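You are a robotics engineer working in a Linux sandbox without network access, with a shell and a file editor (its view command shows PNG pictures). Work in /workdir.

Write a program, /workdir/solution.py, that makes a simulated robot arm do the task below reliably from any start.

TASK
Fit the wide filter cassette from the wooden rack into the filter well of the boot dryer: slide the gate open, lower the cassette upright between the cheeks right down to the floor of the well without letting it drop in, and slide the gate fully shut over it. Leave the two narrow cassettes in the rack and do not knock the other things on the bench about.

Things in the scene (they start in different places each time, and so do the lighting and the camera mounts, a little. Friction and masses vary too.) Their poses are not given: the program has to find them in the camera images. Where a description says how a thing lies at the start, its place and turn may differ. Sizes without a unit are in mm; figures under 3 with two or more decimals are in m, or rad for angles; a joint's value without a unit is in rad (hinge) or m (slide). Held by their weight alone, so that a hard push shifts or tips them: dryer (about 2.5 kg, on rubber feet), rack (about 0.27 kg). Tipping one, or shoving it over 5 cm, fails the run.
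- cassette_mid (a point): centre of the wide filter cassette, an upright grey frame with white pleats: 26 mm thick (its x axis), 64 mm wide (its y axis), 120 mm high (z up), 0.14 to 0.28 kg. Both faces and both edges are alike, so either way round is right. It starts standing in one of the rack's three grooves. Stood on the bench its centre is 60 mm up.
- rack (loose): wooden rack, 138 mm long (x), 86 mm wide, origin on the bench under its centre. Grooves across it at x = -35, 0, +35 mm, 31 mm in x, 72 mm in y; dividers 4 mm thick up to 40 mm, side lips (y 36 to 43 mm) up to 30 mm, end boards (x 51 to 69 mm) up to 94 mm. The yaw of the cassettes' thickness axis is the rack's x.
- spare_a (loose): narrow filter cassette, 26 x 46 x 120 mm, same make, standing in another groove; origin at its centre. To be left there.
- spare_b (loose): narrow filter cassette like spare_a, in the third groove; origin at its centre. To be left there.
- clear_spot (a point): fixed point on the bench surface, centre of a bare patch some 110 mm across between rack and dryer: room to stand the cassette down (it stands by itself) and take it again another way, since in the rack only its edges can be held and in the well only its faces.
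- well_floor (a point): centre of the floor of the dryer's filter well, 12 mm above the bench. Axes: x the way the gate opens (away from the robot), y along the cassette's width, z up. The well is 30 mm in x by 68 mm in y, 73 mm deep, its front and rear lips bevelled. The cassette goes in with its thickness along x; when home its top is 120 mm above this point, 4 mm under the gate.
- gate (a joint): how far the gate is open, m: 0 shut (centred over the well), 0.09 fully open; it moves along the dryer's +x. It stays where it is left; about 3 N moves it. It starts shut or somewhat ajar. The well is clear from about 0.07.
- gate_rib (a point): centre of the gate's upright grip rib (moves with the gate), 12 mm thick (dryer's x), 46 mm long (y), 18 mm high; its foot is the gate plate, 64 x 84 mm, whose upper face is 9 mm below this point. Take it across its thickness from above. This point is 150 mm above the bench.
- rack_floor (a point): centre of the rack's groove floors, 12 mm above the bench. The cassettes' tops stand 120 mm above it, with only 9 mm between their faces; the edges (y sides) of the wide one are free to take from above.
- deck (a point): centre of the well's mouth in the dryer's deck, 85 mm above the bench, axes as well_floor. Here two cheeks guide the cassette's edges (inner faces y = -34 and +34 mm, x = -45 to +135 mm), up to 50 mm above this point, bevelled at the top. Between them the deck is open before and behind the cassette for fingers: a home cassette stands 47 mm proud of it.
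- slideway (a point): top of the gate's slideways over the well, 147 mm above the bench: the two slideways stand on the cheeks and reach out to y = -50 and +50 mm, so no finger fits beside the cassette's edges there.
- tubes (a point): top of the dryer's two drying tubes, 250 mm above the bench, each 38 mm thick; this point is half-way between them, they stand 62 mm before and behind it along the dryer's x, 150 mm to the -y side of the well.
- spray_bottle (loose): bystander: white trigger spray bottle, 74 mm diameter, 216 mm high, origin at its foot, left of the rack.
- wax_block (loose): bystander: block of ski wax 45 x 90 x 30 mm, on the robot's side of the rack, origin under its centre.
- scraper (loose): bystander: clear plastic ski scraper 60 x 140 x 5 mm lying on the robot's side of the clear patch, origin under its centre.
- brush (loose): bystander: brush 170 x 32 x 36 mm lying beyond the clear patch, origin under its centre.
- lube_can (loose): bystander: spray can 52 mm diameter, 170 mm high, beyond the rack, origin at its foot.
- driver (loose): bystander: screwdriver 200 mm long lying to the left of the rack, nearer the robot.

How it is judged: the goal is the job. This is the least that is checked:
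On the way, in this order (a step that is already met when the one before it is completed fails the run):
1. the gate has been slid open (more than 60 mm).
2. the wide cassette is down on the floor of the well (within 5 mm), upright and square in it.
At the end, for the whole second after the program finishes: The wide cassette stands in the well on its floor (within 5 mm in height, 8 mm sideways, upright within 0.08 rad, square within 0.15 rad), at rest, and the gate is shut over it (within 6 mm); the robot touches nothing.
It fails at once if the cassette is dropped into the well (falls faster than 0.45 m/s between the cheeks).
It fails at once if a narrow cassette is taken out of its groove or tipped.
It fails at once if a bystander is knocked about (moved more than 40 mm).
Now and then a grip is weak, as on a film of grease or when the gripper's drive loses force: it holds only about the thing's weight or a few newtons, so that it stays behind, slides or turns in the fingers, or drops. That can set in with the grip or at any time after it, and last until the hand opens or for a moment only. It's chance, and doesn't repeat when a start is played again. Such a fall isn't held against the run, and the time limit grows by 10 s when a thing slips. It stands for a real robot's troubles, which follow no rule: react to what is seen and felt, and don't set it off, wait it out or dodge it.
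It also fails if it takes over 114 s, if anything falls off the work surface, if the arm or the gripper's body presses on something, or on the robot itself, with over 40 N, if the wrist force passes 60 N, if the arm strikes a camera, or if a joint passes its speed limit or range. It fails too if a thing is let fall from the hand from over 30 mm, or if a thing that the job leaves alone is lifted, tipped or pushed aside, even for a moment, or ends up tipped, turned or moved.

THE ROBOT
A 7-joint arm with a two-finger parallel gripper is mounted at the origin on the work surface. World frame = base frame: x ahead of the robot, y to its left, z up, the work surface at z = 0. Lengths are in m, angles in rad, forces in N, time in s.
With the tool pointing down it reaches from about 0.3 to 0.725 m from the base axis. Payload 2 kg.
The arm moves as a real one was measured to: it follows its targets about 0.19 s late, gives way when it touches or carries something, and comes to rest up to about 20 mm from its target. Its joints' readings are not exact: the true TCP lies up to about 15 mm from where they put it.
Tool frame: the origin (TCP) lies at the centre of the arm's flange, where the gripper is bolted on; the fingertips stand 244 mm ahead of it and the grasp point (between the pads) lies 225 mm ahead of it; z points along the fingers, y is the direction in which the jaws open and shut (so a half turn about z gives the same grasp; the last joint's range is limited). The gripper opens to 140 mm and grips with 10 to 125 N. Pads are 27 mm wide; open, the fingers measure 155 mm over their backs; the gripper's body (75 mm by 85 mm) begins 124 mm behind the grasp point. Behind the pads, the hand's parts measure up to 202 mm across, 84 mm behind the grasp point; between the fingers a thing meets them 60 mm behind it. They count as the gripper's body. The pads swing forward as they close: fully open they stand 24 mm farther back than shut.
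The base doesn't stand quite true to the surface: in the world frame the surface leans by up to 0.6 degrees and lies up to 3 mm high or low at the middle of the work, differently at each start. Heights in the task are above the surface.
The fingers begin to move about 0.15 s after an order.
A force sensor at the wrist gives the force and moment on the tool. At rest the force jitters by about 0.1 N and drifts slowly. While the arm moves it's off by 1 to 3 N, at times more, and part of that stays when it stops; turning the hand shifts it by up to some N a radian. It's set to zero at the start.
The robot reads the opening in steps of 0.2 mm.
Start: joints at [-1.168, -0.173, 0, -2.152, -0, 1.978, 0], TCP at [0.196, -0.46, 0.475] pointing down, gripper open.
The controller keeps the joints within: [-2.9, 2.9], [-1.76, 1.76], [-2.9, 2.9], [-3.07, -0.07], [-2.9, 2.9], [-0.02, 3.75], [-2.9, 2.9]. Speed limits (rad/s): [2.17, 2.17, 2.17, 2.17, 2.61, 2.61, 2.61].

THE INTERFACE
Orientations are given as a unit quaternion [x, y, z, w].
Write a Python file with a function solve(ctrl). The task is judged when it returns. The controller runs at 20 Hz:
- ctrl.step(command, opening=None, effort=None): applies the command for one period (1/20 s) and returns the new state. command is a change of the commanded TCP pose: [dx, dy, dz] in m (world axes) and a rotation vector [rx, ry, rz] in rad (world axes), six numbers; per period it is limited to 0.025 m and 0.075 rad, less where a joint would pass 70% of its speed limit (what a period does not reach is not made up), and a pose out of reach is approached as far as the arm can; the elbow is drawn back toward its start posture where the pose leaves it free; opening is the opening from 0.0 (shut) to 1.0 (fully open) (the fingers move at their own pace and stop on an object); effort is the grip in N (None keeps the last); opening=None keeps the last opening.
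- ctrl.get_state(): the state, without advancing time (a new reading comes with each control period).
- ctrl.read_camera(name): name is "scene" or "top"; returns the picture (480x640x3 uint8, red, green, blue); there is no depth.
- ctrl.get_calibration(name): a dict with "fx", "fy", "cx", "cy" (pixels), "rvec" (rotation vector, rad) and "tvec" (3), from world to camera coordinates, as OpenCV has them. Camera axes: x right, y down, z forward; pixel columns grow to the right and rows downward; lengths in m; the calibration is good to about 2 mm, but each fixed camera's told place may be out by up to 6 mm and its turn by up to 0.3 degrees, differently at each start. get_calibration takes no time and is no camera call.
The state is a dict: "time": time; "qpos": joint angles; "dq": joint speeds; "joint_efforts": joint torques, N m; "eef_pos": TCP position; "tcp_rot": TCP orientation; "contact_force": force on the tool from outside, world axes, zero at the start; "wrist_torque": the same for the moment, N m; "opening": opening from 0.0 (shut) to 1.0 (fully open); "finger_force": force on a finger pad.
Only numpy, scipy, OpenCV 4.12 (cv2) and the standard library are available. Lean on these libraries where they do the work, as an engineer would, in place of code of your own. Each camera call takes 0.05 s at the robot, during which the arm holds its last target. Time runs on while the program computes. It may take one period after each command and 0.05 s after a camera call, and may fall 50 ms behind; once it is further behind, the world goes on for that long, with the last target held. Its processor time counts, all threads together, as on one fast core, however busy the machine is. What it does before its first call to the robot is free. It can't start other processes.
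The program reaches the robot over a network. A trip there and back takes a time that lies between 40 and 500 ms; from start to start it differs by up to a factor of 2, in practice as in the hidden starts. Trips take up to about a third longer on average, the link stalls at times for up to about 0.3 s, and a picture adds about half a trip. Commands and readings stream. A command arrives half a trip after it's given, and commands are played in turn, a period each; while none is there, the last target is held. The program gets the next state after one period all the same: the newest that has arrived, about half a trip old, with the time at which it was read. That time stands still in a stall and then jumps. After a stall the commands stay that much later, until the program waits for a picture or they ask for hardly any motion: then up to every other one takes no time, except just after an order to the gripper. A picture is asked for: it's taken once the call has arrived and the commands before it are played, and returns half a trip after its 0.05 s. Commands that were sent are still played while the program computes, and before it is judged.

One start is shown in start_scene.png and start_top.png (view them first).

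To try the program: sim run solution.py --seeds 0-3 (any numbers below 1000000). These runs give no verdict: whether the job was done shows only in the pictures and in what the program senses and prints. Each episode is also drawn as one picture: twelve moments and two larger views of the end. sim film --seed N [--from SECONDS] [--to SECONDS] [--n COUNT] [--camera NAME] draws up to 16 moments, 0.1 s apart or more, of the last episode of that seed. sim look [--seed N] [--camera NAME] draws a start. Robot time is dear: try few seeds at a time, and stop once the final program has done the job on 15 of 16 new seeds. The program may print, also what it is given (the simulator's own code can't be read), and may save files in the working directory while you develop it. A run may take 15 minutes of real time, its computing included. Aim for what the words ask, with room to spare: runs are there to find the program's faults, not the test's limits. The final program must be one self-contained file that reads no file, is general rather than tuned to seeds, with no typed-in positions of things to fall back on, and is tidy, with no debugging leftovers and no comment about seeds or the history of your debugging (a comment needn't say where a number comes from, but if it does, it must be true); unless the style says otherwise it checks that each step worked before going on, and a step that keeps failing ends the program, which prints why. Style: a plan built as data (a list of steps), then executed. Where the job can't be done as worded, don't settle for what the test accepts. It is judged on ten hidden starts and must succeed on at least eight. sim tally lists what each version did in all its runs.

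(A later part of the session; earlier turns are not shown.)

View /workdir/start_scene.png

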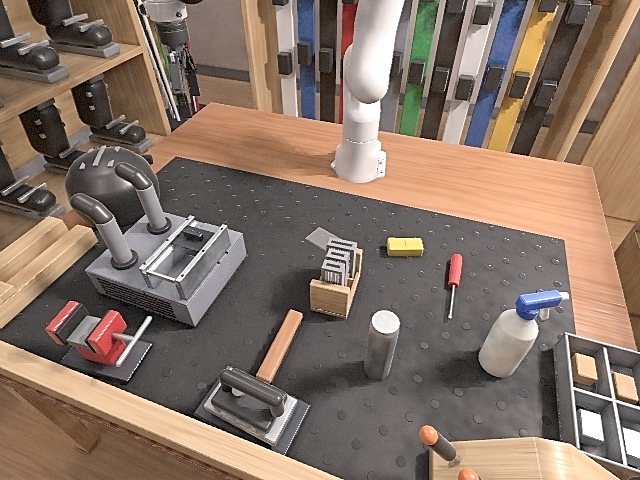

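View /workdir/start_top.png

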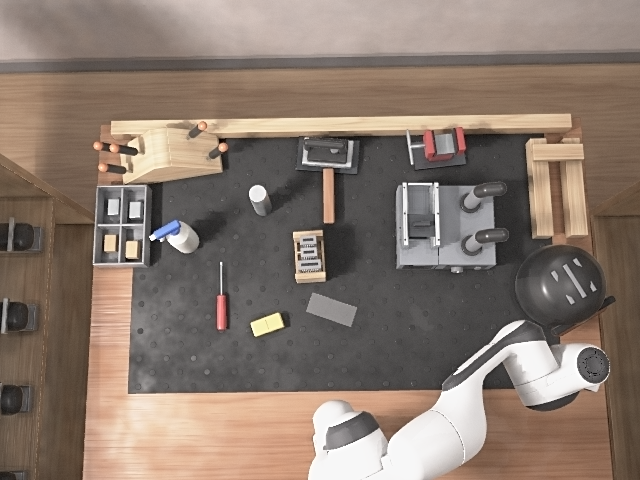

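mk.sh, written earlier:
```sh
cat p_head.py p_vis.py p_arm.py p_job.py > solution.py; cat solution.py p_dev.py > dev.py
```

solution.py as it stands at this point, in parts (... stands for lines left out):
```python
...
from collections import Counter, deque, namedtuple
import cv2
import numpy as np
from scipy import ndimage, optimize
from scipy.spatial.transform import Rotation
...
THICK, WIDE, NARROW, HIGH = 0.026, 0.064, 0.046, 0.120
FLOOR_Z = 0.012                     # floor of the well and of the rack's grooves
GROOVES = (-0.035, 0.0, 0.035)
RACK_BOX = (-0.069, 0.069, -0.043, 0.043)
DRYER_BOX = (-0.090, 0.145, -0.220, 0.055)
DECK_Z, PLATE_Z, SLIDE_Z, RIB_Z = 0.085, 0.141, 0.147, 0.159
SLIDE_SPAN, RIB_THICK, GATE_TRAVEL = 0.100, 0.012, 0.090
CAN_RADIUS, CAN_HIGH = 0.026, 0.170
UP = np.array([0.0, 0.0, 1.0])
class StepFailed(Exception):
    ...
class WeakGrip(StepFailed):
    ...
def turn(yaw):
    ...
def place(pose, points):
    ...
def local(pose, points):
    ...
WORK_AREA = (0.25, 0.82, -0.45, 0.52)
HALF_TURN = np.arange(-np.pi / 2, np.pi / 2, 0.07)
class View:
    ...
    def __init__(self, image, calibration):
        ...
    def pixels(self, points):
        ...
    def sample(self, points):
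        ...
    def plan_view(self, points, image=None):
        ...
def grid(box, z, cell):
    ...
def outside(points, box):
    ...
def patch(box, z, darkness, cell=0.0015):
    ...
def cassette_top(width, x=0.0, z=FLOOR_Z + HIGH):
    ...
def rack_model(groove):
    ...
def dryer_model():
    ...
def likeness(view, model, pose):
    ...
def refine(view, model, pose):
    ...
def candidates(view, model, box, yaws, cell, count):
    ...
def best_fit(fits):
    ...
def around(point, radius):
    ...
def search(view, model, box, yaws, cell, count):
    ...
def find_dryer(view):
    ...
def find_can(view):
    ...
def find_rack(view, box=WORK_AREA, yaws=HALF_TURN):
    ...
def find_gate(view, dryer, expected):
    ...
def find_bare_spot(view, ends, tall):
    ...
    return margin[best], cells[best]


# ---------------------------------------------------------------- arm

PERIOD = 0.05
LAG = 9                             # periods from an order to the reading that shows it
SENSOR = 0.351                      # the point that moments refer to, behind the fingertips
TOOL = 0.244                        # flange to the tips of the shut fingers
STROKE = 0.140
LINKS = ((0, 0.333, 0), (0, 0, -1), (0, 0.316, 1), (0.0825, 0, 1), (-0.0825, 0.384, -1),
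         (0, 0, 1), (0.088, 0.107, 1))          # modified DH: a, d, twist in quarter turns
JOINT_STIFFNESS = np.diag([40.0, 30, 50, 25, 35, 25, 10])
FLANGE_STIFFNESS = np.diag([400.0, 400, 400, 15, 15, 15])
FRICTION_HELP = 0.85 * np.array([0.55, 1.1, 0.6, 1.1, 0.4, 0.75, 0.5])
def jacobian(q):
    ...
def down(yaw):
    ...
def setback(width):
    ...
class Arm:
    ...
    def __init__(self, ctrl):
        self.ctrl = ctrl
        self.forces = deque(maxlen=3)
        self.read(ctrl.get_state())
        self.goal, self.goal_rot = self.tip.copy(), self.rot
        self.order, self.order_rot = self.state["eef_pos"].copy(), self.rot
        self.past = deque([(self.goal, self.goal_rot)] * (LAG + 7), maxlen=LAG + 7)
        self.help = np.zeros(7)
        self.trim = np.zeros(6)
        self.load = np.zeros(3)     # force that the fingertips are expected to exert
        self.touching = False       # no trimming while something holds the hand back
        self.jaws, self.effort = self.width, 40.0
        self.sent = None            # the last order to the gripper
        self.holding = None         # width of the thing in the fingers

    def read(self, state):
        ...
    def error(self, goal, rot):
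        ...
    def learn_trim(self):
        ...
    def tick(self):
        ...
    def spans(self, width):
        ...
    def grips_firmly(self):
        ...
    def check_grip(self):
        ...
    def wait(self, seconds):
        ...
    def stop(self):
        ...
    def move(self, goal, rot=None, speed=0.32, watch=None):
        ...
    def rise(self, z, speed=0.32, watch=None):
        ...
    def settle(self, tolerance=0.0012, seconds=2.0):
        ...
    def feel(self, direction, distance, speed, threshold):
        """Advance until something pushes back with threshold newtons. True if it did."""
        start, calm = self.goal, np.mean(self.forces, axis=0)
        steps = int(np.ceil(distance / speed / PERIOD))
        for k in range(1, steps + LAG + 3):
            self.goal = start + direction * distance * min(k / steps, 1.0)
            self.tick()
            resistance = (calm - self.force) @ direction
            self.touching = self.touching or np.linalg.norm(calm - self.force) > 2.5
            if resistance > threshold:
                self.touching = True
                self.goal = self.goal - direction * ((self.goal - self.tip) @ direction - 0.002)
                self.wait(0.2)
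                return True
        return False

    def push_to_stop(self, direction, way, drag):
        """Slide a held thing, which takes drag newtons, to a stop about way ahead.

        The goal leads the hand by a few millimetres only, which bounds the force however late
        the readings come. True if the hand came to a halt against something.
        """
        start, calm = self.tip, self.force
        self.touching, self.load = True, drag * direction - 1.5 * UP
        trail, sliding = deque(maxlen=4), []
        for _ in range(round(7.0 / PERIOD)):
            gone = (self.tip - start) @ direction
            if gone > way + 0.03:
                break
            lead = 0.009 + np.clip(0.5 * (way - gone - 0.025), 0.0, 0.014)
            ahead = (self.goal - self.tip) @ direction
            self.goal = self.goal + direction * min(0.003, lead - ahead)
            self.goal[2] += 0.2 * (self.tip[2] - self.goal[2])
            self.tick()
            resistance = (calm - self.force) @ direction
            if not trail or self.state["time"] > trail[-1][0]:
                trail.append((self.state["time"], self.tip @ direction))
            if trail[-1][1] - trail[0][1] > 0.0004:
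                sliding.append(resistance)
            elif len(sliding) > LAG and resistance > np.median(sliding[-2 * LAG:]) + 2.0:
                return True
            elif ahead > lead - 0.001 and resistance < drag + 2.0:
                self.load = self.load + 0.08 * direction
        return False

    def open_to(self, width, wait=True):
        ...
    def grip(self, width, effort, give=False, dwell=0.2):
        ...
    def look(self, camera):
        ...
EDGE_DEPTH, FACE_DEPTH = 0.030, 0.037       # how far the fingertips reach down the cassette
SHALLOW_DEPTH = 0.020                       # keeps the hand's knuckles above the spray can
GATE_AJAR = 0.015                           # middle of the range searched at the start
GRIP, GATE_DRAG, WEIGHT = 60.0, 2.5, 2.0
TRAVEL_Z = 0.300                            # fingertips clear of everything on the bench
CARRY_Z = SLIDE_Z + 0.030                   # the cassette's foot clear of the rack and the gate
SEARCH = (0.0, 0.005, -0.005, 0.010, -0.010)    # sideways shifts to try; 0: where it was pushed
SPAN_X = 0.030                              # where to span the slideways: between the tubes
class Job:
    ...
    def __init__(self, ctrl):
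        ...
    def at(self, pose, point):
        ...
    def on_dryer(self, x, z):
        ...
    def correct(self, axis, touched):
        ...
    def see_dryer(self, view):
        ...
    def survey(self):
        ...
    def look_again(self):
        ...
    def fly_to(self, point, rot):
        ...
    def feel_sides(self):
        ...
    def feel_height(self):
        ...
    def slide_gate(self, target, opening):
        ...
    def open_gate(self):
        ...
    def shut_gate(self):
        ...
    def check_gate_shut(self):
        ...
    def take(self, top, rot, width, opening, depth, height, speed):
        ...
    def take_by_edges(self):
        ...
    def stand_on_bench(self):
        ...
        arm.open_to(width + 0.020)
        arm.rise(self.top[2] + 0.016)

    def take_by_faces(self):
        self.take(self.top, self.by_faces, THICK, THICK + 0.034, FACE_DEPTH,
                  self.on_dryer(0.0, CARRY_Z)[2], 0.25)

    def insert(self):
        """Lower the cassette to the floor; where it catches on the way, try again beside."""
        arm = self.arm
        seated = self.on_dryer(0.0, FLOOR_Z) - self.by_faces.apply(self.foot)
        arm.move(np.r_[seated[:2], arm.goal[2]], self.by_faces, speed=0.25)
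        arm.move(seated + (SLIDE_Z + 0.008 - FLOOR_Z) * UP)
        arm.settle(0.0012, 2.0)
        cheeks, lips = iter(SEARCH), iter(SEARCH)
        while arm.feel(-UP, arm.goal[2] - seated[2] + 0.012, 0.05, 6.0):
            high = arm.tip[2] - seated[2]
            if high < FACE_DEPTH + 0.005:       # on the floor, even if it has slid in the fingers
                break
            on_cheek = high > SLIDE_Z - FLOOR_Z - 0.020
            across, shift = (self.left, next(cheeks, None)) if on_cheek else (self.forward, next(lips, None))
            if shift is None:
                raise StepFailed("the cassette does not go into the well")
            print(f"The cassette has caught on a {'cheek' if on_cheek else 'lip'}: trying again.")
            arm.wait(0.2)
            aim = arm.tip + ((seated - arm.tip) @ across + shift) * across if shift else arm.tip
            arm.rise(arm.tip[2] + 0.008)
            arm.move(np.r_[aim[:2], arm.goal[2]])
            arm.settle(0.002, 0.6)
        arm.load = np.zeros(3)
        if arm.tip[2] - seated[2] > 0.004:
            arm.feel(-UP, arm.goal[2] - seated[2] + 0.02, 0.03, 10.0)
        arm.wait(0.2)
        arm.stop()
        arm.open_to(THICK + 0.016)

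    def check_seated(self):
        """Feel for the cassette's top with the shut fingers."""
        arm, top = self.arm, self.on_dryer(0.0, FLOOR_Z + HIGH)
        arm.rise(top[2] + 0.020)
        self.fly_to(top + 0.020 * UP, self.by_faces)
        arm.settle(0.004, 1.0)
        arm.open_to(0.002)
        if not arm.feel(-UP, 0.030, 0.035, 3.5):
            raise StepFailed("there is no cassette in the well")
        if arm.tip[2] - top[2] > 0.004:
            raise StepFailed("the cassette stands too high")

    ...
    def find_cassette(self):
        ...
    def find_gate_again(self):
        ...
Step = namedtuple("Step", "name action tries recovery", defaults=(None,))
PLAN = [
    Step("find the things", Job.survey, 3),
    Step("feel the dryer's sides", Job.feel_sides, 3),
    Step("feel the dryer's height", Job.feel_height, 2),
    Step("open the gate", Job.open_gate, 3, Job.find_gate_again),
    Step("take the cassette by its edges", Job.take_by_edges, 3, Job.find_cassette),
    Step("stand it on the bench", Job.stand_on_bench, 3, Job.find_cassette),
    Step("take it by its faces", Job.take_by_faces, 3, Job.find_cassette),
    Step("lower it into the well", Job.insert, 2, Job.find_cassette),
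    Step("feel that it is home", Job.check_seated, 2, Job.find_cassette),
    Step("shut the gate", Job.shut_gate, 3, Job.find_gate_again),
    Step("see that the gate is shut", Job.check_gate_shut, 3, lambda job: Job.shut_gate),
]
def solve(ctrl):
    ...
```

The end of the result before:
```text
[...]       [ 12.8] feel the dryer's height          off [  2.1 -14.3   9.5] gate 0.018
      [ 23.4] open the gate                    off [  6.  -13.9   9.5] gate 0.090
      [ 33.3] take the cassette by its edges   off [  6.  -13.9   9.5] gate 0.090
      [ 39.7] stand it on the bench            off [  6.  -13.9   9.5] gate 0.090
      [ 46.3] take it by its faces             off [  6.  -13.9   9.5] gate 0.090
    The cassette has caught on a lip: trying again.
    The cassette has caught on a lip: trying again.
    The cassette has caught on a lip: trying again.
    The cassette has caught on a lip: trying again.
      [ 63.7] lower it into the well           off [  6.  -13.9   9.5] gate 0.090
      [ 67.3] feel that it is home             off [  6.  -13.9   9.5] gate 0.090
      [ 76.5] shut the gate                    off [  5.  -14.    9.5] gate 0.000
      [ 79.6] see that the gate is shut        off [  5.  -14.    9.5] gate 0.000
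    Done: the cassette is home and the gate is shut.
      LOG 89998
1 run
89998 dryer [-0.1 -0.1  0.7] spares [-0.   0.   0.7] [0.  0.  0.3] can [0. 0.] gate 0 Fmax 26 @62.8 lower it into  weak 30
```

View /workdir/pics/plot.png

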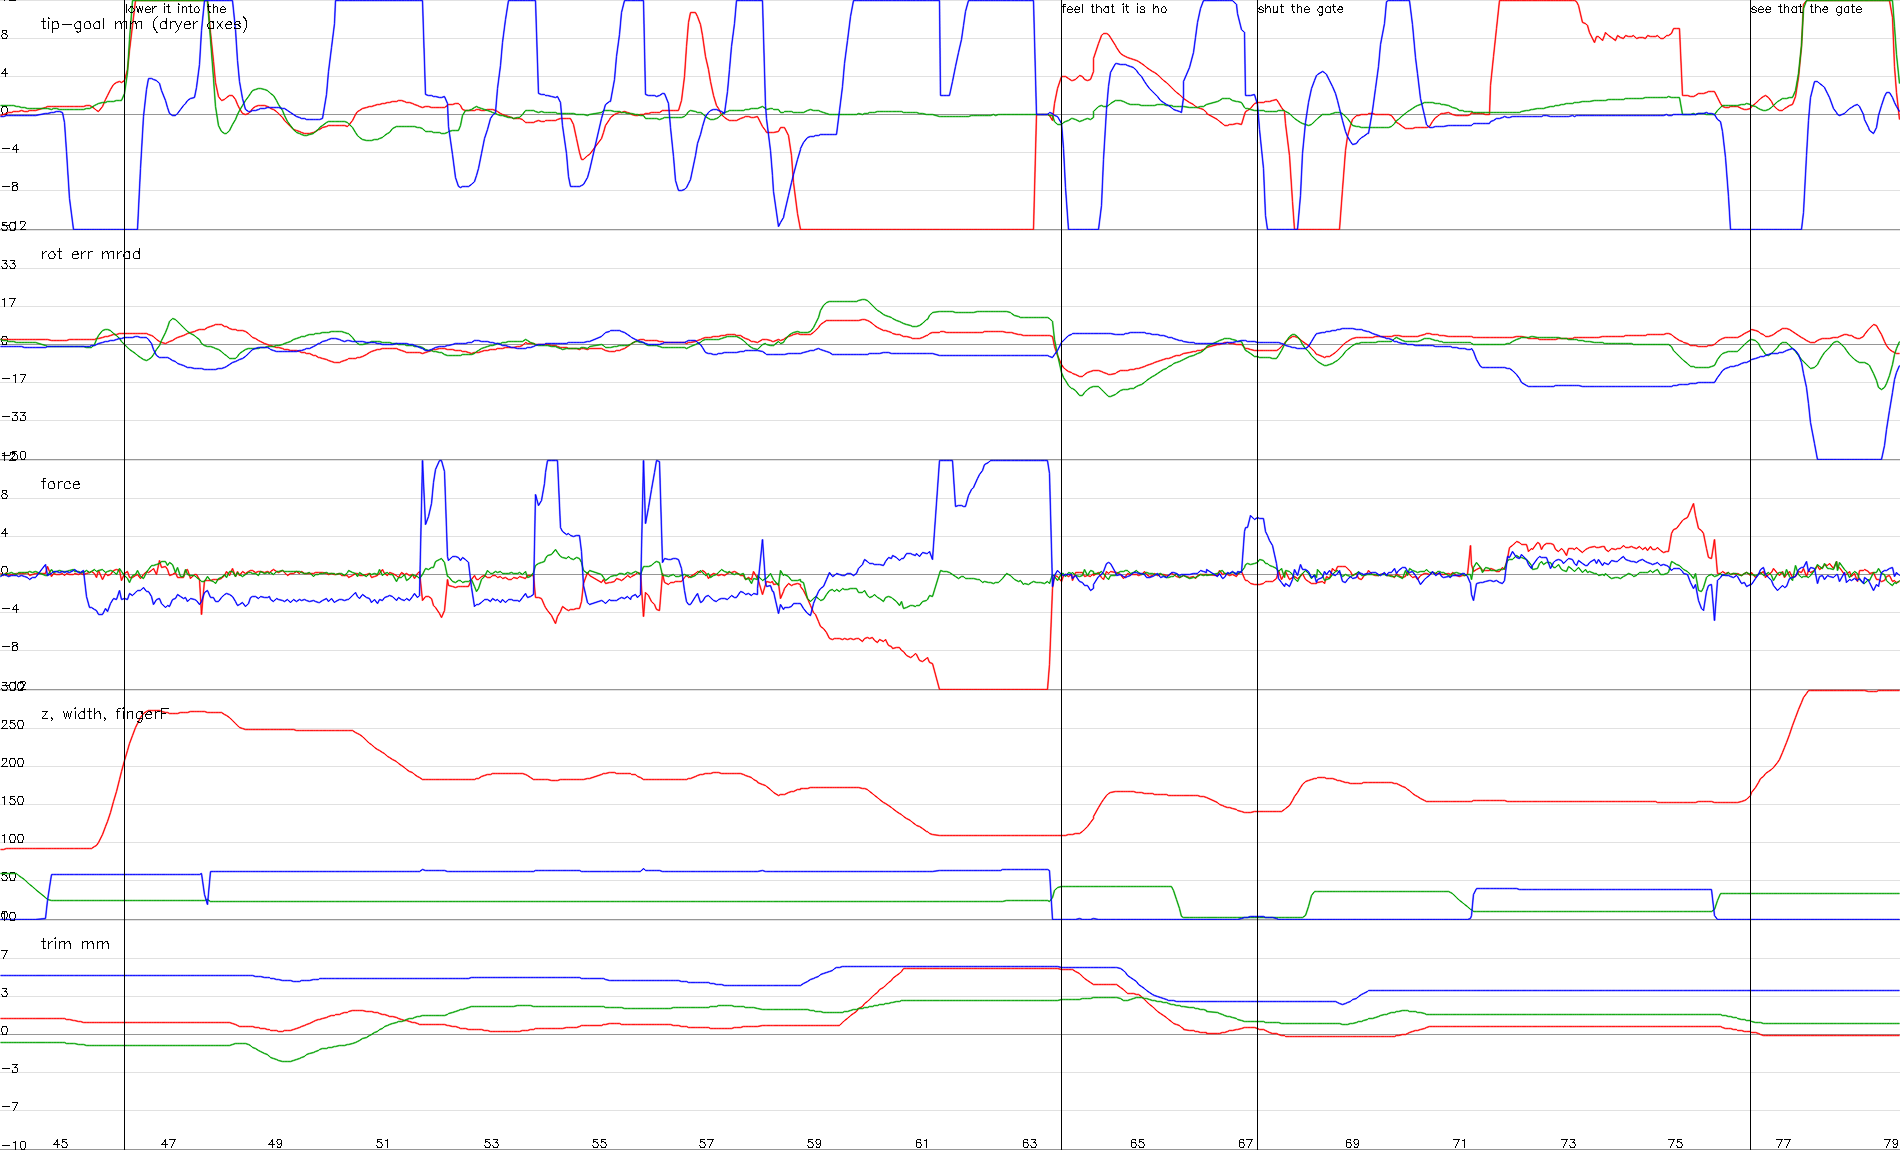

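```bash
cd /workdir; python3 - <<'E'
def sub(s,a,b):
    assert s.count(a)==1,(s.count(a),a);return s.replace(a,b)
s=open('p_arm.py').read()
s=sub(s,'''            resistance = (calm - self.force) @ direction
            self.touching = self.touching or''','''            resistance = min((calm - self.forces[i]) @ direction for i in (-1, -2))
            self.touching = self.touching or''')
s=sub(s,'''"""Advance until something pushes back with threshold newtons. True if it did."""''','''"""Advance until something keeps pushing back with threshold newtons. True if it did."""''')
s=sub(s,'''        self.read(ctrl.get_state())
        self.goal,''','''        self.read(ctrl.get_state())
        self.goal,''')
s=sub(s,"SENSOR = 0.351                      # the point that moments refer to, behind the fingertips","SENSOR = 0.35                       # about this far behind the fingertips, moments are taken")
open('p_arm.py','w').write(s)
s=open('p_job.py').read()
a=s.index("    def insert(self)");b=s.index("    def check_seated")
s=s[:a]+'''    def insert(self):
        """Lower the cassette to the floor; where it catches on the way, try again beside."""
        arm = self.arm
        seated = self.on_dryer(0.0, FLOOR_Z) - self.by_faces.apply(self.foot)
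        arm.move(np.r_[seated[:2], arm.goal[2]], self.by_faces, speed=0.25)
        arm.move(seated + (SLIDE_Z + 0.008 - FLOOR_Z) * UP)
        arm.settle(0.0012, 2.0)
        shifts = {"on a cheek": iter(SEARCH), "on a lip": iter(SEARCH), "in the well": iter((0.0, 0.0))}
        while arm.feel(-UP, arm.goal[2] - seated[2] + 0.012, 0.05, 5.5):
            high = arm.tip[2] - seated[2]
            if high < FACE_DEPTH:       # as low as the floor, allowing for a slide in the fingers
                break
            arm.wait(0.2)
            where = ("on a cheek" if high > SLIDE_Z - FLOOR_Z - 0.020 else
                     "on a lip" if high > DECK_Z - FLOOR_Z - 0.008 else "in the well")
            shift = next(shifts[where], None)
            if shift is None:
                raise StepFailed(f"the cassette keeps catching {where}")
            print(f"The cassette has caught {where}: trying again.")
            across, aim = self.left if where == "on a cheek" else self.forward, arm.tip
            if shift:
                aim = aim + ((seated - aim) @ across + shift) * across
            arm.rise(arm.tip[2] + 0.008)
            arm.move(np.r_[aim[:2], arm.goal[2]])
            arm.settle(0.002, 0.6)
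        arm.load = np.zeros(3)
        arm.wait(0.3)
        if arm.tip[2] - seated[2] > 0.005:      # press again, in case it has only stuck
            arm.goal = np.r_[arm.tip[:2], arm.goal[2]]
            arm.feel(-UP, arm.goal[2] - seated[2] + 0.012, 0.03, 8.0)
        arm.stop()
        arm.open_to(THICK + 0.016)

'''+s[b:]
open('p_job.py','w').write(s)
E
sh mk.sh; cat solution.py; awk 'length>104' solution.py
```

```text
"""Fit the wide filter cassette from the rack into the boot dryer's well.

The cameras find the rack, the dryer and a bare patch of bench. Touching the dryer then ties
the camera's view to the arm's own joint readings. The job itself is the list PLAN at the end.
"""
from collections import Counter, deque, namedtuple

import cv2
import numpy as np
from scipy import ndimage, optimize
from scipy.spatial.transform import Rotation

cv2.setNumThreads(1)

# Things: lengths in m, heights above the bench.
THICK, WIDE, NARROW, HIGH = 0.026, 0.064, 0.046, 0.120
FLOOR_Z = 0.012                     # floor of the well and of the rack's grooves
GROOVES = (-0.035, 0.0, 0.035)
RACK_BOX = (-0.069, 0.069, -0.043, 0.043)
DRYER_BOX = (-0.090, 0.145, -0.220, 0.055)
DECK_Z, PLATE_Z, SLIDE_Z, RIB_Z = 0.085, 0.141, 0.147, 0.159
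SLIDE_SPAN, RIB_THICK, GATE_TRAVEL = 0.100, 0.012, 0.090
CAN_RADIUS, CAN_HIGH = 0.026, 0.170
UP = np.array([0.0, 0.0, 1.0])


class StepFailed(Exception):
    """A step's own check found that it did not work."""


class WeakGrip(StepFailed):
    """The fingers still have the thing, but hardly press on it."""


def turn(yaw):
    c, s = np.cos(yaw), np.sin(yaw)
    return np.array([[c, -s, 0.0], [s, c, 0.0], [0.0, 0.0, 1.0]])


def place(pose, points):
    """World coordinates of points given in the frame pose = (x, y, yaw)."""
    return np.asarray(points, float) @ turn(pose[2]).T + [pose[0], pose[1], 0.0]


def local(pose, points):
    """The inverse of place."""
    return (np.asarray(points, float) - [pose[0], pose[1], 0.0]) @ turn(pose[2])


# ---------------------------------------------------------------- vision

WORK_AREA = (0.25, 0.82, -0.45, 0.52)
HALF_TURN = np.arange(-np.pi / 2, np.pi / 2, 0.07)


class View:
    """One picture with its calibration."""

    def __init__(self, image, calibration):
        self.rgb = image.astype(np.float32)
        self.grey = self.rgb.mean(axis=2)
        self.rot = cv2.Rodrigues(np.asarray(calibration["rvec"], float))[0]
        self.shift = np.asarray(calibration["tvec"], float)
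        self.focal = np.array([calibration["fx"], calibration["fy"]])
        self.centre = np.array([calibration["cx"], calibration["cy"]])
        self.eye = -self.rot.T @ self.shift

    def pixels(self, points):
        p = points @ self.rot.T + self.shift
        return p[..., :2] / p[..., 2:] * self.focal + self.centre

    def sample(self, points):
        return ndimage.map_coordinates(self.grey, self.pixels(points).T[::-1], order=1)

    def plan_view(self, points, image=None):
        """The picture resampled on a grid of world points."""
        uv = self.pixels(points).astype(np.float32)
        return cv2.remap(self.grey if image is None else image, uv, None, cv2.INTER_LINEAR)


def grid(box, z, cell):
    x, y = np.meshgrid(np.arange(box[0], box[1] + cell / 2, cell),
                       np.arange(box[2], box[3] + cell / 2, cell), indexing="ij")
    return np.stack([x, y, np.full_like(x, z)], axis=-1)


def outside(points, box):
    """Distance of points from a rectangle, negative within it."""
    dx = np.maximum(box[0] - points[..., 0], points[..., 0] - box[1])
    dy = np.maximum(box[2] - points[..., 1], points[..., 1] - box[3])
    return np.hypot(np.maximum(dx, 0), np.maximum(dy, 0)) + np.minimum(np.maximum(dx, dy), 0)


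def patch(box, z, darkness, cell=0.0015):
    """A piece of a thing's surface: its points and their expected shades, as a unit vector.

    darkness(points) is the signed distance to the nearest edge, positive on its dark side.
    """
    points = grid(box, z, cell).reshape(-1, 3)
    shade = -np.tanh(darkness(points) / 0.0015)
    shade -= shade.mean()
    return points, shade / np.linalg.norm(shade)


def cassette_top(width, x=0.0, z=FLOOR_Z + HIGH):
    """The light top of a cassette with the dark slot in it."""
    half = width / 2
    slot = (x - 0.004, x + 0.004, 0.008 - half, half - 0.008)
    return patch((x - 0.0105, x + 0.0105, 0.002 - half, half - 0.002), z,
                 lambda p: -outside(p, slot))


def rack_model(groove):
    return [cassette_top(WIDE if x == groove else NARROW, x) for x in GROOVES]


def dryer_model():
    """The housing's edges against the mat, the tubes' dark collars and the bright slideways."""
    x0, x1, y0, _ = DRYER_BOX
    model = [patch(box, DECK_Z, lambda p: outside(p, DRYER_BOX), 0.002) for box in (
        (x0 - 0.008, x0 + 0.008, -0.045, 0.045), (x0 - 0.008, x0 + 0.008, -0.210, -0.130),
        (x1 - 0.008, x1 + 0.008, -0.140, -0.075), (0.020, 0.090, y0 - 0.008, y0 + 0.008),
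        (-0.085, -0.045, y0 - 0.008, y0 + 0.008))]
    for x in (-0.032, 0.092):
        model.append(patch((x - 0.036, x, -0.150, -0.114), DECK_Z + 0.004, lambda p: 0.005 - np.abs(
            np.hypot(p[:, 0] - x, p[:, 1] + 0.150) - 0.025), 0.002))
    for y in (-0.045, 0.045):
        for box in ((-0.045, 0.025, y - 0.012, y + 0.012), (0.065, 0.135, y - 0.012, y + 0.012)):
            model.append(patch(box, SLIDE_Z, lambda p: np.abs(p[:, 1] - y) - 0.005, 0.002))
    return model


def likeness(view, model, pose):
    """Mean correlation between the model's patches at this pose and the picture."""
    seen = view.sample(place(pose, np.concatenate([points for points, _ in model])))
    parts = np.split(seen, np.cumsum([len(shade) for _, shade in model])[:-1])
    return np.mean([part @ shade / np.sqrt((part.var() + 25.0) * len(part))
                    for part, (_, shade) in zip(parts, model)])


def refine(view, model, pose):
    """(likeness, pose) of the best fit near pose."""
    unit = np.array([0.003, 0.003, 0.03])
    fit = optimize.minimize(lambda d: -likeness(view, model, pose + d * unit), np.zeros(3),
                            method="Nelder-Mead",
                            options={"initial_simplex": np.vstack([np.zeros(3), np.eye(3)]),
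                                     "xatol": 0.04, "fatol": 1e-3})
    return -fit.fun, pose + fit.x * unit


def candidates(view, model, box, yaws, cell, count):
    """The few poses in box at which the model's shades best match the picture."""
    points = np.concatenate([p for p, _ in model])
    shades = np.concatenate([s for _, s in model])
    z = points[:, 2].mean()
    cells = grid(box, z, cell)
    plan = view.plan_view(cells)
    nadir = np.r_[np.mean(box[:2]), np.mean(box[2:]), 0.0] - view.eye
    parallax = np.outer(z - points[:, 2], nadir[:2] / (z - view.eye[2]))
    best, best_yaw = np.full(plan.shape, -np.inf, np.float32), np.zeros(plan.shape)
    for yaw in yaws:
        index = np.rint(((points @ turn(yaw).T)[:, :2] + parallax) / cell).astype(int)
        low = np.minimum(index.min(axis=0), 0)
        kernel = np.zeros(np.maximum(index.max(axis=0), 0) - low + 1, np.float32)
        np.add.at(kernel, tuple((index - low).T), shades)
        score = cv2.filter2D(plan, -1, kernel, anchor=(-int(low[1]), -int(low[0])))
        best_yaw[score > best] = yaw
        best = np.maximum(best, score)
    peaks = np.argwhere(best == ndimage.maximum_filter(best, 7))
    peaks = peaks[np.argsort(-best[tuple(peaks.T)])[:count]]
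    return [np.r_[cells[i, j, :2], best_yaw[i, j]] for i, j in peaks]


def best_fit(fits):
    return max(fits, key=lambda fit: fit[0])


def around(point, radius):
    return point[0] - radius, point[0] + radius, point[1] - radius, point[1] + radius


def search(view, model, box, yaws, cell, count):
    """(likeness, pose) of the model's best fit within box."""
    starts = candidates(view, model, box, yaws, cell, count)
    starts.sort(key=lambda pose: -likeness(view, model, pose))
    return best_fit([refine(view, model, pose) for pose in starts[:2]])


def find_dryer(view):
    return search(view, dryer_model(), WORK_AREA, np.arange(-0.8, 0.81, 0.04), 0.004, 4)


def find_can(view):
    """The spray can, by its light round lid."""
    lid = patch(around((0, 0), CAN_RADIUS + 0.008), CAN_HIGH,
                lambda p: np.hypot(p[:, 0], p[:, 1]) - CAN_RADIUS, 0.002)
    return search(view, [lid], WORK_AREA, [0.0], 0.003, 30)


def find_rack(view, box=WORK_AREA, yaws=HALF_TURN):
    """(likeness, the rack's pose, the x of the wide cassette's groove)."""
    starts = candidates(view, rack_model(None), box, yaws, 0.0025, 12)
    tries = [(likeness(view, model, pose), model, pose, groove) for groove in GROOVES
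             for model in [rack_model(groove)] for pose in starts]
    tries.sort(key=lambda t: -t[0])
    return best_fit([(*refine(view, model, pose), groove) for _, model, pose, groove in tries[:4]])


def find_gate(view, dryer, expected):
    """(likeness, how far the gate is open), from its dark plate's far edge and from its rib."""
    edge = patch((0.024, 0.038, -0.026, 0.026), PLATE_Z, lambda p: 0.032 - p[:, 0])
    rib = patch((-0.013, 0.013, -0.018, 0.018), RIB_Z, lambda p: np.abs(p[:, 0]) - RIB_THICK / 2)
    openings = np.arange(max(expected - 0.03, 0.0), min(expected + 0.03, GATE_TRAVEL) + 0.0005, 0.001)
    scores = [likeness(view, [edge, rib], np.r_[place(dryer, [g, 0, 0])[:2], dryer[2]])
              for g in openings]
    return max(scores), openings[np.argmax(scores)]


def find_bare_spot(view, ends, tall):
    """(margin, point): the roomiest bare mat on the way between two poses.

    The cassette must clear everything, the hand the tall things, given as (pose, box).
    """
    cell = 0.004
    cells = grid(WORK_AREA, 0.0, cell)
    rgb = cv2.GaussianBlur(view.plan_view(cells, view.rgb), (0, 0), 1.0)
    grey = rgb.mean(axis=2)
    mat = cv2.medianBlur(grey.astype(np.uint8), 61).astype(np.float32)
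    mat = np.minimum(mat, 1.25 * np.median(grey))
    taken = (grey > 1.2 * mat + 4) | (np.ptp(rgb, axis=2) > 30)
    low_room = ndimage.distance_transform_edt(~ndimage.binary_opening(taken)) * cell
    tall_room = np.min([outside(local(pose, cells), box) for pose, box in tall], axis=0)
    margin = np.minimum(low_room - 0.040, tall_room - 0.075)
    reach = np.hypot(cells[..., 0], cells[..., 1])
    detour = sum(np.linalg.norm(cells[..., :2] - pose[:2], axis=-1) for pose in ends)
    detour -= detour.min()
    score = np.minimum(margin, 0.035) - 0.08 * detour
    score[(reach < 0.38) | (reach > 0.68) | (detour > 0.25)] = -np.inf
    best = np.unravel_index(np.argmax(score), score.shape)
    return margin[best], cells[best]


# ---------------------------------------------------------------- arm

PERIOD = 0.05
LAG = 9                             # periods from an order to the reading that shows it
SENSOR = 0.35                       # about this far behind the fingertips, moments are taken
TOOL = 0.244                        # flange to the tips of the shut fingers
STROKE = 0.140
LINKS = ((0, 0.333, 0), (0, 0, -1), (0, 0.316, 1), (0.0825, 0, 1), (-0.0825, 0.384, -1),
         (0, 0, 1), (0.088, 0.107, 1))          # modified DH: a, d, twist in quarter turns
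JOINT_STIFFNESS = np.diag([40.0, 30, 50, 25, 35, 25, 10])
FLANGE_STIFFNESS = np.diag([400.0, 400, 400, 15, 15, 15])
FRICTION_HELP = 0.85 * np.array([0.55, 1.1, 0.6, 1.1, 0.4, 0.75, 0.5])


def jacobian(q):
    frame, axes, origins = np.eye(4), [], []
    for (a, d, twist), angle in zip(LINKS, q):
        ca, sa, c, s = 1 - abs(twist), twist, np.cos(angle), np.sin(angle)
        frame = frame @ np.array([[c, -s, 0, a], [s * ca, c * ca, -sa, -sa * d],
                                  [s * sa, c * sa, ca, ca * d], [0, 0, 0, 1]])
        axes.append(frame[:3, 2])
        origins.append(frame[:3, 3])
    return np.vstack([np.cross(axes, frame[:3, 3] - np.array(origins)).T, np.transpose(axes)])


def down(yaw):
    """The hand pointing down, its jaws across the direction yaw."""
    return Rotation.from_euler("xz", [np.pi, yaw])


def setback(width):
    """How far the fingertips stand behind their shut position at this opening."""
    return 0.0999 - np.sqrt(0.01 - (width / 2 - 0.005) ** 2)


class Arm:
    """Leads the point where the shut fingertips meet along straight lines.

    The arm is a soft spring with dry friction in its joints. The pose it is ordered to is
    therefore the goal, plus the stretch that overcomes most of that friction and carries the
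    expected load, plus a slowly learnt trim for what is left.
    """

    def __init__(self, ctrl):
        self.ctrl = ctrl
        self.forces = deque(maxlen=3)
        self.read(ctrl.get_state())
        self.goal, self.goal_rot = self.tip.copy(), self.rot
        self.order, self.order_rot = self.state["eef_pos"].copy(), self.rot
        self.past = deque([(self.goal, self.goal_rot)] * (LAG + 7), maxlen=LAG + 7)
        self.help = np.zeros(7)
        self.trim = np.zeros(6)
        self.load = np.zeros(3)     # force that the fingertips are expected to exert
        self.touching = False       # no trimming while something holds the hand back
        self.jaws, self.effort = self.width, 40.0
        self.sent = None            # the last order to the gripper
        self.holding = None         # width of the thing in the fingers

    def read(self, state):
        self.state = state
        self.rot = Rotation.from_quat(state["tcp_rot"])
        self.tip = state["eef_pos"] + self.rot.apply(TOOL * UP)
        self.force = np.asarray(state["contact_force"])
        self.forces.append(self.force)
        self.moment = state["wrist_torque"] - np.cross(self.rot.apply(SENSOR * UP), self.force)
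        self.width = state["opening"] * STROKE

    def error(self, goal, rot):
        return np.r_[goal - self.tip, (rot * self.rot.inv()).as_rotvec()]

    def learn_trim(self):
        """Integrate the error, leaving out the lag along the way."""
        (first, first_rot), (middle, _) = self.past[0], self.past[-LAG]
        way = self.goal - first
        length = np.linalg.norm(way)
        along = way / length if length > 0.0005 else np.zeros(3)
        bend = middle - first - (middle - first) @ along * along
        if length > 0.07 or np.linalg.norm(bend) > 0.001:
            return
        if (self.goal_rot * first_rot.inv()).magnitude() > 0.005:
            return
        error = self.error(middle, self.goal_rot)
        error[:3] -= error[:3] @ along * along
        most = np.repeat([0.004, 0.015], 3)
        self.trim = np.clip(self.trim + 0.05 * np.clip(error, -most, most), -5 * most, 5 * most)

    def tick(self):
        """One control period."""
        self.past.append((self.goal, self.goal_rot))
        if not self.touching:
            self.learn_trim()
        jac = jacobian(self.state["qpos"])
        inverse = np.linalg.pinv(jac)
        lever = self.goal_rot.apply(TOOL * UP)
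        miss = self.error(self.goal, self.goal_rot)
        miss[:3] -= np.cross(miss[3:], lever)
        self.help += 0.5 * (np.clip(inverse @ miss / 0.0025, -1, 1) - self.help)
        torque = FRICTION_HELP * self.help + jac.T @ np.r_[self.load, np.cross(lever, self.load)]
        stretch = jac @ np.linalg.solve(JOINT_STIFFNESS + jac.T @ FLANGE_STIFFNESS @ jac, torque)
        rot = Rotation.from_rotvec(self.trim[3:]) * self.goal_rot
        flange = self.goal + self.trim[:3] - rot.apply(TOOL * UP) + stretch[:3]
< truncated lines 344-511 >
...arm's reading less the camera's, at the dryer
        self.camera_error = np.zeros(3)

    # ---- frames

    def at(self, pose, point):
        """Where the arm finds a point that is given in the frame pose.

        Part of the offset is the arm's own, and that part turns with it about its base.
        """
        swing = np.arctan2(pose[1], pose[0]) - np.arctan2(self.dryer[1], self.dryer[0])
        own = turn(0.6 * swing) @ (self.offset - self.camera_error)
        return place(pose, point) + self.camera_error + own

    def on_dryer(self, x, z):
        return self.at(self.dryer, [x, 0.0, z])

    def correct(self, axis, touched):
        """The fingertips are at the dryer's point touched, as far as axis goes."""
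        self.offset = self.offset + ((self.arm.tip - touched) @ axis) * axis

    # ---- looking

    def see_dryer(self, view):
        score, self.dryer = find_dryer(view)
        if score < 0.6:
            raise StepFailed("the dryer is not to be seen")
        self.forward, self.left, _ = turn(self.dryer[2]).T
        self.by_edges, self.by_faces = down(self.dryer[2]), down(self.dryer[2] - np.pi / 2)

    def survey(self):
        top, scene = self.arm.look("top"), self.arm.look("scene")
        self.see_dryer(top)
        _, self.gate = find_gate(top, self.dryer, GATE_AJAR)
        score, self.rack, groove = find_rack(top)
        if score < 0.85:
            raise StepFailed("the rack with its three cassettes is not to be seen")
        self.cassette = np.r_[place(self.rack, [groove, 0, 0])[:2], self.rack[2]]
        self.cassette_z = FLOOR_Z
        score, pose, second = find_rack(scene, around(self.rack, 0.09), [self.rack[2]])
        if score > 0.85 and second == groove:
            self.camera_error = np.r_[0.4 * (pose - self.rack)[:2], 0.0]
        self.offset = self.camera_error.copy()
        score, can = find_can(top)
        self.cans = [can] if score > 0.75 else []
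        tall = [(self.dryer, DRYER_BOX), (self.rack, RACK_BOX)]
        tall += [(can, around((0, 0), CAN_RADIUS)) for can in self.cans]
        margin, self.spot = find_bare_spot(top, (self.dryer, self.rack), tall)
        if margin < 0:
            raise StepFailed("there is no bare patch to stand the cassette on")

    def look_again(self):
        """Let go, take the arm out of the top camera's sight and look."""
        arm = self.arm
        if arm.touching:
            arm.stop()
        if arm.jaws == 0.0:
            arm.open_to(min(arm.width + 0.016, STROKE))
        arm.rise(TRAVEL_Z)
        arm.move(self.home, self.home_rot)
        arm.wait(0.3)
        view = arm.look("top")
        self.see_dryer(view)
        return view

    def fly_to(self, point, rot):
        """Bring the empty hand to a point, coming from above."""
        arm = self.arm
        if np.linalg.norm((point - arm.goal)[:2]) > 0.12:
            arm.rise(SLIDE_Z + 0.06)
            arm.move(np.r_[point[:2], max(arm.goal[2], CAN_HIGH + 0.06)], rot)
        arm.move(point, rot)

    # ---- the dryer

    def feel_sides(self):
        """Span the slideways with the fingers: they centre the hand on the well."""
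        arm = self.arm
        arm.open_to(STROKE)
        above = self.on_dryer(SPAN_X, SLIDE_Z + 0.025 - setback(STROKE))
        if arm.goal[2] > above[2] + 0.05:
            arm.move(np.r_[0.85 * arm.goal[:2] + 0.15 * above[:2], TRAVEL_Z])
        arm.rise(above[2])
        self.fly_to(above, self.by_edges)
        arm.settle(0.003)
        moment = arm.moment
        if arm.feel(-UP, 0.042, 0.05, 5.0):
            self.offset = self.offset + 0.014 * np.sign((arm.moment - moment) @ self.forward) * self.left
            raise StepFailed("a finger landed on a slideway")
        arm.grip(SLIDE_SPAN, 30.0, give=True, dwell=0.6)
        arm.check_grip()
        self.correct(self.left, self.on_dryer(SPAN_X, 0.0))
        arm.open_to(SLIDE_SPAN + 0.016)

    def feel_height(self):
        """Stand the fingertips on the slideways."""
        arm, width = self.arm, SLIDE_SPAN - 0.014
        arm.open_to(SLIDE_SPAN + 0.016)
        arm.rise(self.on_dryer(SPAN_X, SLIDE_Z + 0.025 - setback(width))[2])
        arm.settle(0.004)
        arm.open_to(width)
        if not arm.feel(-UP, 0.048, 0.03, 4.0):
            raise StepFailed("the fingertips did not find the slideways")
        self.correct(UP, self.on_dryer(SPAN_X, SLIDE_Z - setback(width)))

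    def slide_gate(self, target, opening):
        """Take the rib, slide the gate to its stop at target and let go."""
        arm, above = self.arm, self.on_dryer(self.gate, RIB_Z + 0.012)
        arm.rise(above[2])
        arm.open_to(opening, wait=False)
        self.fly_to(above, self.by_faces)
        arm.settle(0.003)
        if arm.feel(-UP, RIB_Z + 0.012 - PLATE_Z - 0.005, 0.05, 5.0):
            raise StepFailed("a finger landed on the gate")
        arm.grip(RIB_THICK, 40.0, give=True)
        direction = self.forward if target else -self.forward
        stop = self.on_dryer(target, 0.0)
        try:
            stopped = arm.push_to_stop(direction, (stop - arm.tip) @ direction, GATE_DRAG)
        finally:
            self.gate = np.clip(target + (arm.tip - stop) @ self.forward, 0.0, GATE_TRAVEL)
        if not stopped:
            raise StepFailed("the gate met no stop")
        short = (stop - arm.tip) @ direction
        arm.load, arm.goal = np.zeros(3), arm.tip + 0.002 * direction
        arm.wait(0.3)
        if short > (0.028 if target else 0.005):
            raise StepFailed(f"the gate stopped {1000 * short:.0f} mm short")
        self.gate = target
        self.correct(self.forward, stop)
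        arm.open_to(0.034)
        arm.rise(above[2] + 0.01)

    def open_gate(self):
        """The stop also tells where the well lies along the slideways."""
        self.slide_gate(GATE_TRAVEL, 0.068 if self.gate < 0.05 else 0.046)

    def shut_gate(self):
        self.slide_gate(0.0, 0.036)

    def check_gate_shut(self):
        score, seen = find_gate(self.look_again(), self.dryer, self.gate)
        if score > 0.45 and seen > 0.004:
            self.gate = seen
            raise StepFailed(f"the gate is still {1000 * self.gate:.0f} mm open")

    # ---- the cassette

    def take(self, top, rot, width, opening, depth, height, speed):
        """Take the upright cassette whose top is at top, and raise its foot to height.

        If the grip turns weak on the way up, the cassette is put back and taken afresh.
        """
        arm = self.arm
        arm.open_to(opening, wait=False)
        self.fly_to(top + 0.016 * UP, rot)
        arm.settle(0.002)
        if arm.feel(-UP, 0.016 + depth + setback(width), 0.06, 4.0):
            raise StepFailed("a finger landed on something beside the cassette")
        low = arm.goal
        for _ in range(3):
            arm.settle(0.0015, 0.6)
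            arm.grip(width, GRIP)
            self.foot = arm.rot.inv().apply(top - HIGH * UP - arm.tip) * [1, 0, 1]
            try:
                arm.check_grip()
                arm.load = WEIGHT * UP
                arm.rise(height - rot.apply(self.foot)[2], speed, watch=arm.check_grip)
                return
            except WeakGrip:
                print("The grip is weak: putting the cassette back to take it afresh.")
            if arm.goal[2] > low[2]:
                arm.goal = np.r_[low[:2], min(arm.goal[2], arm.tip[2] + 0.01)]
                arm.move(np.r_[low[:2], min(arm.goal[2], low[2] + 0.035)], speed=speed)
                arm.wait(0.3)
                arm.feel(-UP, arm.goal[2] - low[2] + 0.003, 0.05, 3.5)
                if arm.tip[2] - low[2] > depth:
                    raise StepFailed("the cassette does not go back to its place")
            arm.open_to(opening)
            arm.touching = False
            arm.move(low)
        raise StepFailed("the grip stays weak")

    def take_by_edges(self):
        knuckles = (-0.020, 0.020, -0.075, 0.075)
        tight = any(outside(local(self.cassette, np.r_[can[:2], 0.0]), knuckles) < CAN_RADIUS + 0.015
                    for can in self.cans)
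        top = self.at(self.cassette, (self.cassette_z + HIGH) * UP)
        at_spot = np.linalg.norm(self.cassette[:2] - self.spot[:2]) < 0.04
        height = self.at(self.cassette, (0.035 if at_spot else CARRY_Z) * UP)[2]
        self.take(top, down(self.cassette[2]), WIDE, WIDE + 0.026,
                  SHALLOW_DEPTH if tight else EDGE_DEPTH, height, 0.15)

    def stand_on_bench(self):
        arm = self.arm
        spot = self.at(self.spot, np.zeros(3))
        width, rot = arm.holding, self.by_edges if arm.holding == WIDE else self.by_faces
        over = spot - rot.apply(self.foot)
        arm.move(np.r_[over[:2], arm.goal[2]], rot, speed=0.25)
        arm.move(over + 0.035 * UP, speed=0.25)
        arm.settle(0.003, 0.7)
        if not arm.feel(-UP, 0.050, 0.035, 3.5):
            raise StepFailed("the cassette did not meet the bench")
        arm.load = np.zeros(3)
        arm.wait(0.2)
        foot = arm.tip + arm.rot.apply(self.foot)
        self.top = np.r_[foot[:2], spot[2] + np.clip((foot[2] - spot[2]) / 2, -0.003, 0.002) + HIGH]
        arm.stop()
        arm.open_to(width + 0.020)
        arm.rise(self.top[2] + 0.016)

    def take_by_faces(self):
        self.take(self.top, self.by_faces, THICK, THICK + 0.034, FACE_DEPTH,
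                  self.on_dryer(0.0, CARRY_Z)[2], 0.25)

    def insert(self):
        """Lower the cassette to the floor; where it catches on the way, try again beside."""
        arm = self.arm
        seated = self.on_dryer(0.0, FLOOR_Z) - self.by_faces.apply(self.foot)
        arm.move(np.r_[seated[:2], arm.goal[2]], self.by_faces, speed=0.25)
        arm.move(seated + (SLIDE_Z + 0.008 - FLOOR_Z) * UP)
        arm.settle(0.0012, 2.0)
        shifts = {"on a cheek": iter(SEARCH), "on a lip": iter(SEARCH), "in the well": iter((0.0, 0.0))}
        while arm.feel(-UP, arm.goal[2] - seated[2] + 0.012, 0.05, 5.5):
            high = arm.tip[2] - seated[2]
            if high < FACE_DEPTH:       # as low as the floor, allowing for a slide in the fingers
                break
            arm.wait(0.2)
            where = ("on a cheek" if high > SLIDE_Z - FLOOR_Z - 0.020 else
                     "on a lip" if high > DECK_Z - FLOOR_Z - 0.008 else "in the well")
            shift = next(shifts[where], None)
            if shift is None:
                raise StepFailed(f"the cassette keeps catching {where}")
            print(f"The cassette has caught {where}: trying again.")
            across, aim = self.left if where == "on a cheek" else self.forward, arm.tip
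            if shift:
                aim = aim + ((seated - aim) @ across + shift) * across
            arm.rise(arm.tip[2] + 0.008)
            arm.move(np.r_[aim[:2], arm.goal[2]])
            arm.settle(0.002, 0.6)
        arm.load = np.zeros(3)
        arm.wait(0.3)
        if arm.tip[2] - seated[2] > 0.005:      # press again, in case it has only stuck
            arm.goal = np.r_[arm.tip[:2], arm.goal[2]]
            arm.feel(-UP, arm.goal[2] - seated[2] + 0.012, 0.03, 8.0)
        arm.stop()
        arm.open_to(THICK + 0.016)

    def check_seated(self):
        """Feel for the cassette's top with the shut fingers."""
        arm, top = self.arm, self.on_dryer(0.0, FLOOR_Z + HIGH)
        arm.rise(top[2] + 0.020)
        self.fly_to(top + 0.020 * UP, self.by_faces)
        arm.settle(0.004, 1.0)
        arm.open_to(0.002)
        if not arm.feel(-UP, 0.030, 0.035, 3.5):
            raise StepFailed("there is no cassette in the well")
        if arm.tip[2] - top[2] > 0.004:
            raise StepFailed("the cassette stands too high")

    # ---- recovery: each returns the step to go on with, or None for the same one again

    def find_cassette(self):
        """Put the cassette down if it is still held, and see where it is."""
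        arm = self.arm
        if arm.holding and arm.tip[2] + arm.rot.apply(self.foot)[2] > self.on_dryer(0.0, 0.025)[2]:
            arm.stop()
            arm.rise(self.on_dryer(0.0, CARRY_Z)[2] - arm.goal_rot.apply(self.foot)[2], 0.15)
            self.stand_on_bench()
        view = self.look_again()
        _, rack, groove = find_rack(view, around(self.rack, 0.09), [self.rack[2]])
        pose = np.r_[place(rack, [groove, 0, 0])[:2], rack[2]]
        score, pose = refine(view, [cassette_top(WIDE)], pose)
        if score > 0.88:
            self.rack, self.cassette, self.cassette_z = rack, pose, FLOOR_Z
            return Job.take_by_edges
        score, pose = refine(view, [cassette_top(WIDE)], self.dryer)
        if score > 0.8 and np.linalg.norm((pose - self.dryer)[:2]) < 0.006:
            return Job.check_seated
        score, pose = search(view, [cassette_top(WIDE, z=HIGH)], WORK_AREA, HALF_TURN, 0.0025, 40)
        if score > 0.88:
            self.cassette, self.cassette_z = pose, 0.0
            return Job.take_by_edges
        raise StepFailed("the cassette is not standing anywhere")

    def find_gate_again(self):
        _, self.gate = find_gate(self.look_again(), self.dryer, self.gate)


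Step = namedtuple("Step", "name action tries recovery", defaults=(None,))

PLAN = [
    Step("find the things", Job.survey, 3),
    Step("feel the dryer's sides", Job.feel_sides, 3),
    Step("feel the dryer's height", Job.feel_height, 2),
    Step("open the gate", Job.open_gate, 3, Job.find_gate_again),
    Step("take the cassette by its edges", Job.take_by_edges, 3, Job.find_cassette),
    Step("stand it on the bench", Job.stand_on_bench, 3, Job.find_cassette),
    Step("take it by its faces", Job.take_by_faces, 3, Job.find_cassette),
    Step("lower it into the well", Job.insert, 2, Job.find_cassette),
    Step("feel that it is home", Job.check_seated, 2, Job.find_cassette),
    Step("shut the gate", Job.shut_gate, 3, Job.find_gate_again),
    Step("see that the gate is shut", Job.check_gate_shut, 3, lambda job: Job.shut_gate),
]


def solve(ctrl):
    job, failures, index = Job(ctrl), Counter(), 0
    actions = [step.action for step in PLAN]
    while index < len(PLAN):
        step = PLAN[index]
        try:
            step.action(job)
            index += 1
            continue
        except StepFailed as why:
            print(f"Could not {step.name}: {why}.")
        failures[step.name] += 1
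        if failures[step.name] >= step.tries:
            print("Giving up: that step keeps failing.")
            return
        try:
            resume = step.recovery(job) if step.recovery else None
        except StepFailed as why:
            print(f"Giving up: {why}.")
            return
        index = actions.index(resume or step.action)
    print("Done: the cassette is home and the gate is shut.")
        seconds = max(1.5 * length / speed, np.sqrt(6 * length / 1.0), 1.5 * np.linalg.norm(spin) / 1.35)
            self.offset = self.offset + 0.014 * np.sign((arm.moment - moment) @ self.forward) * self.left
```

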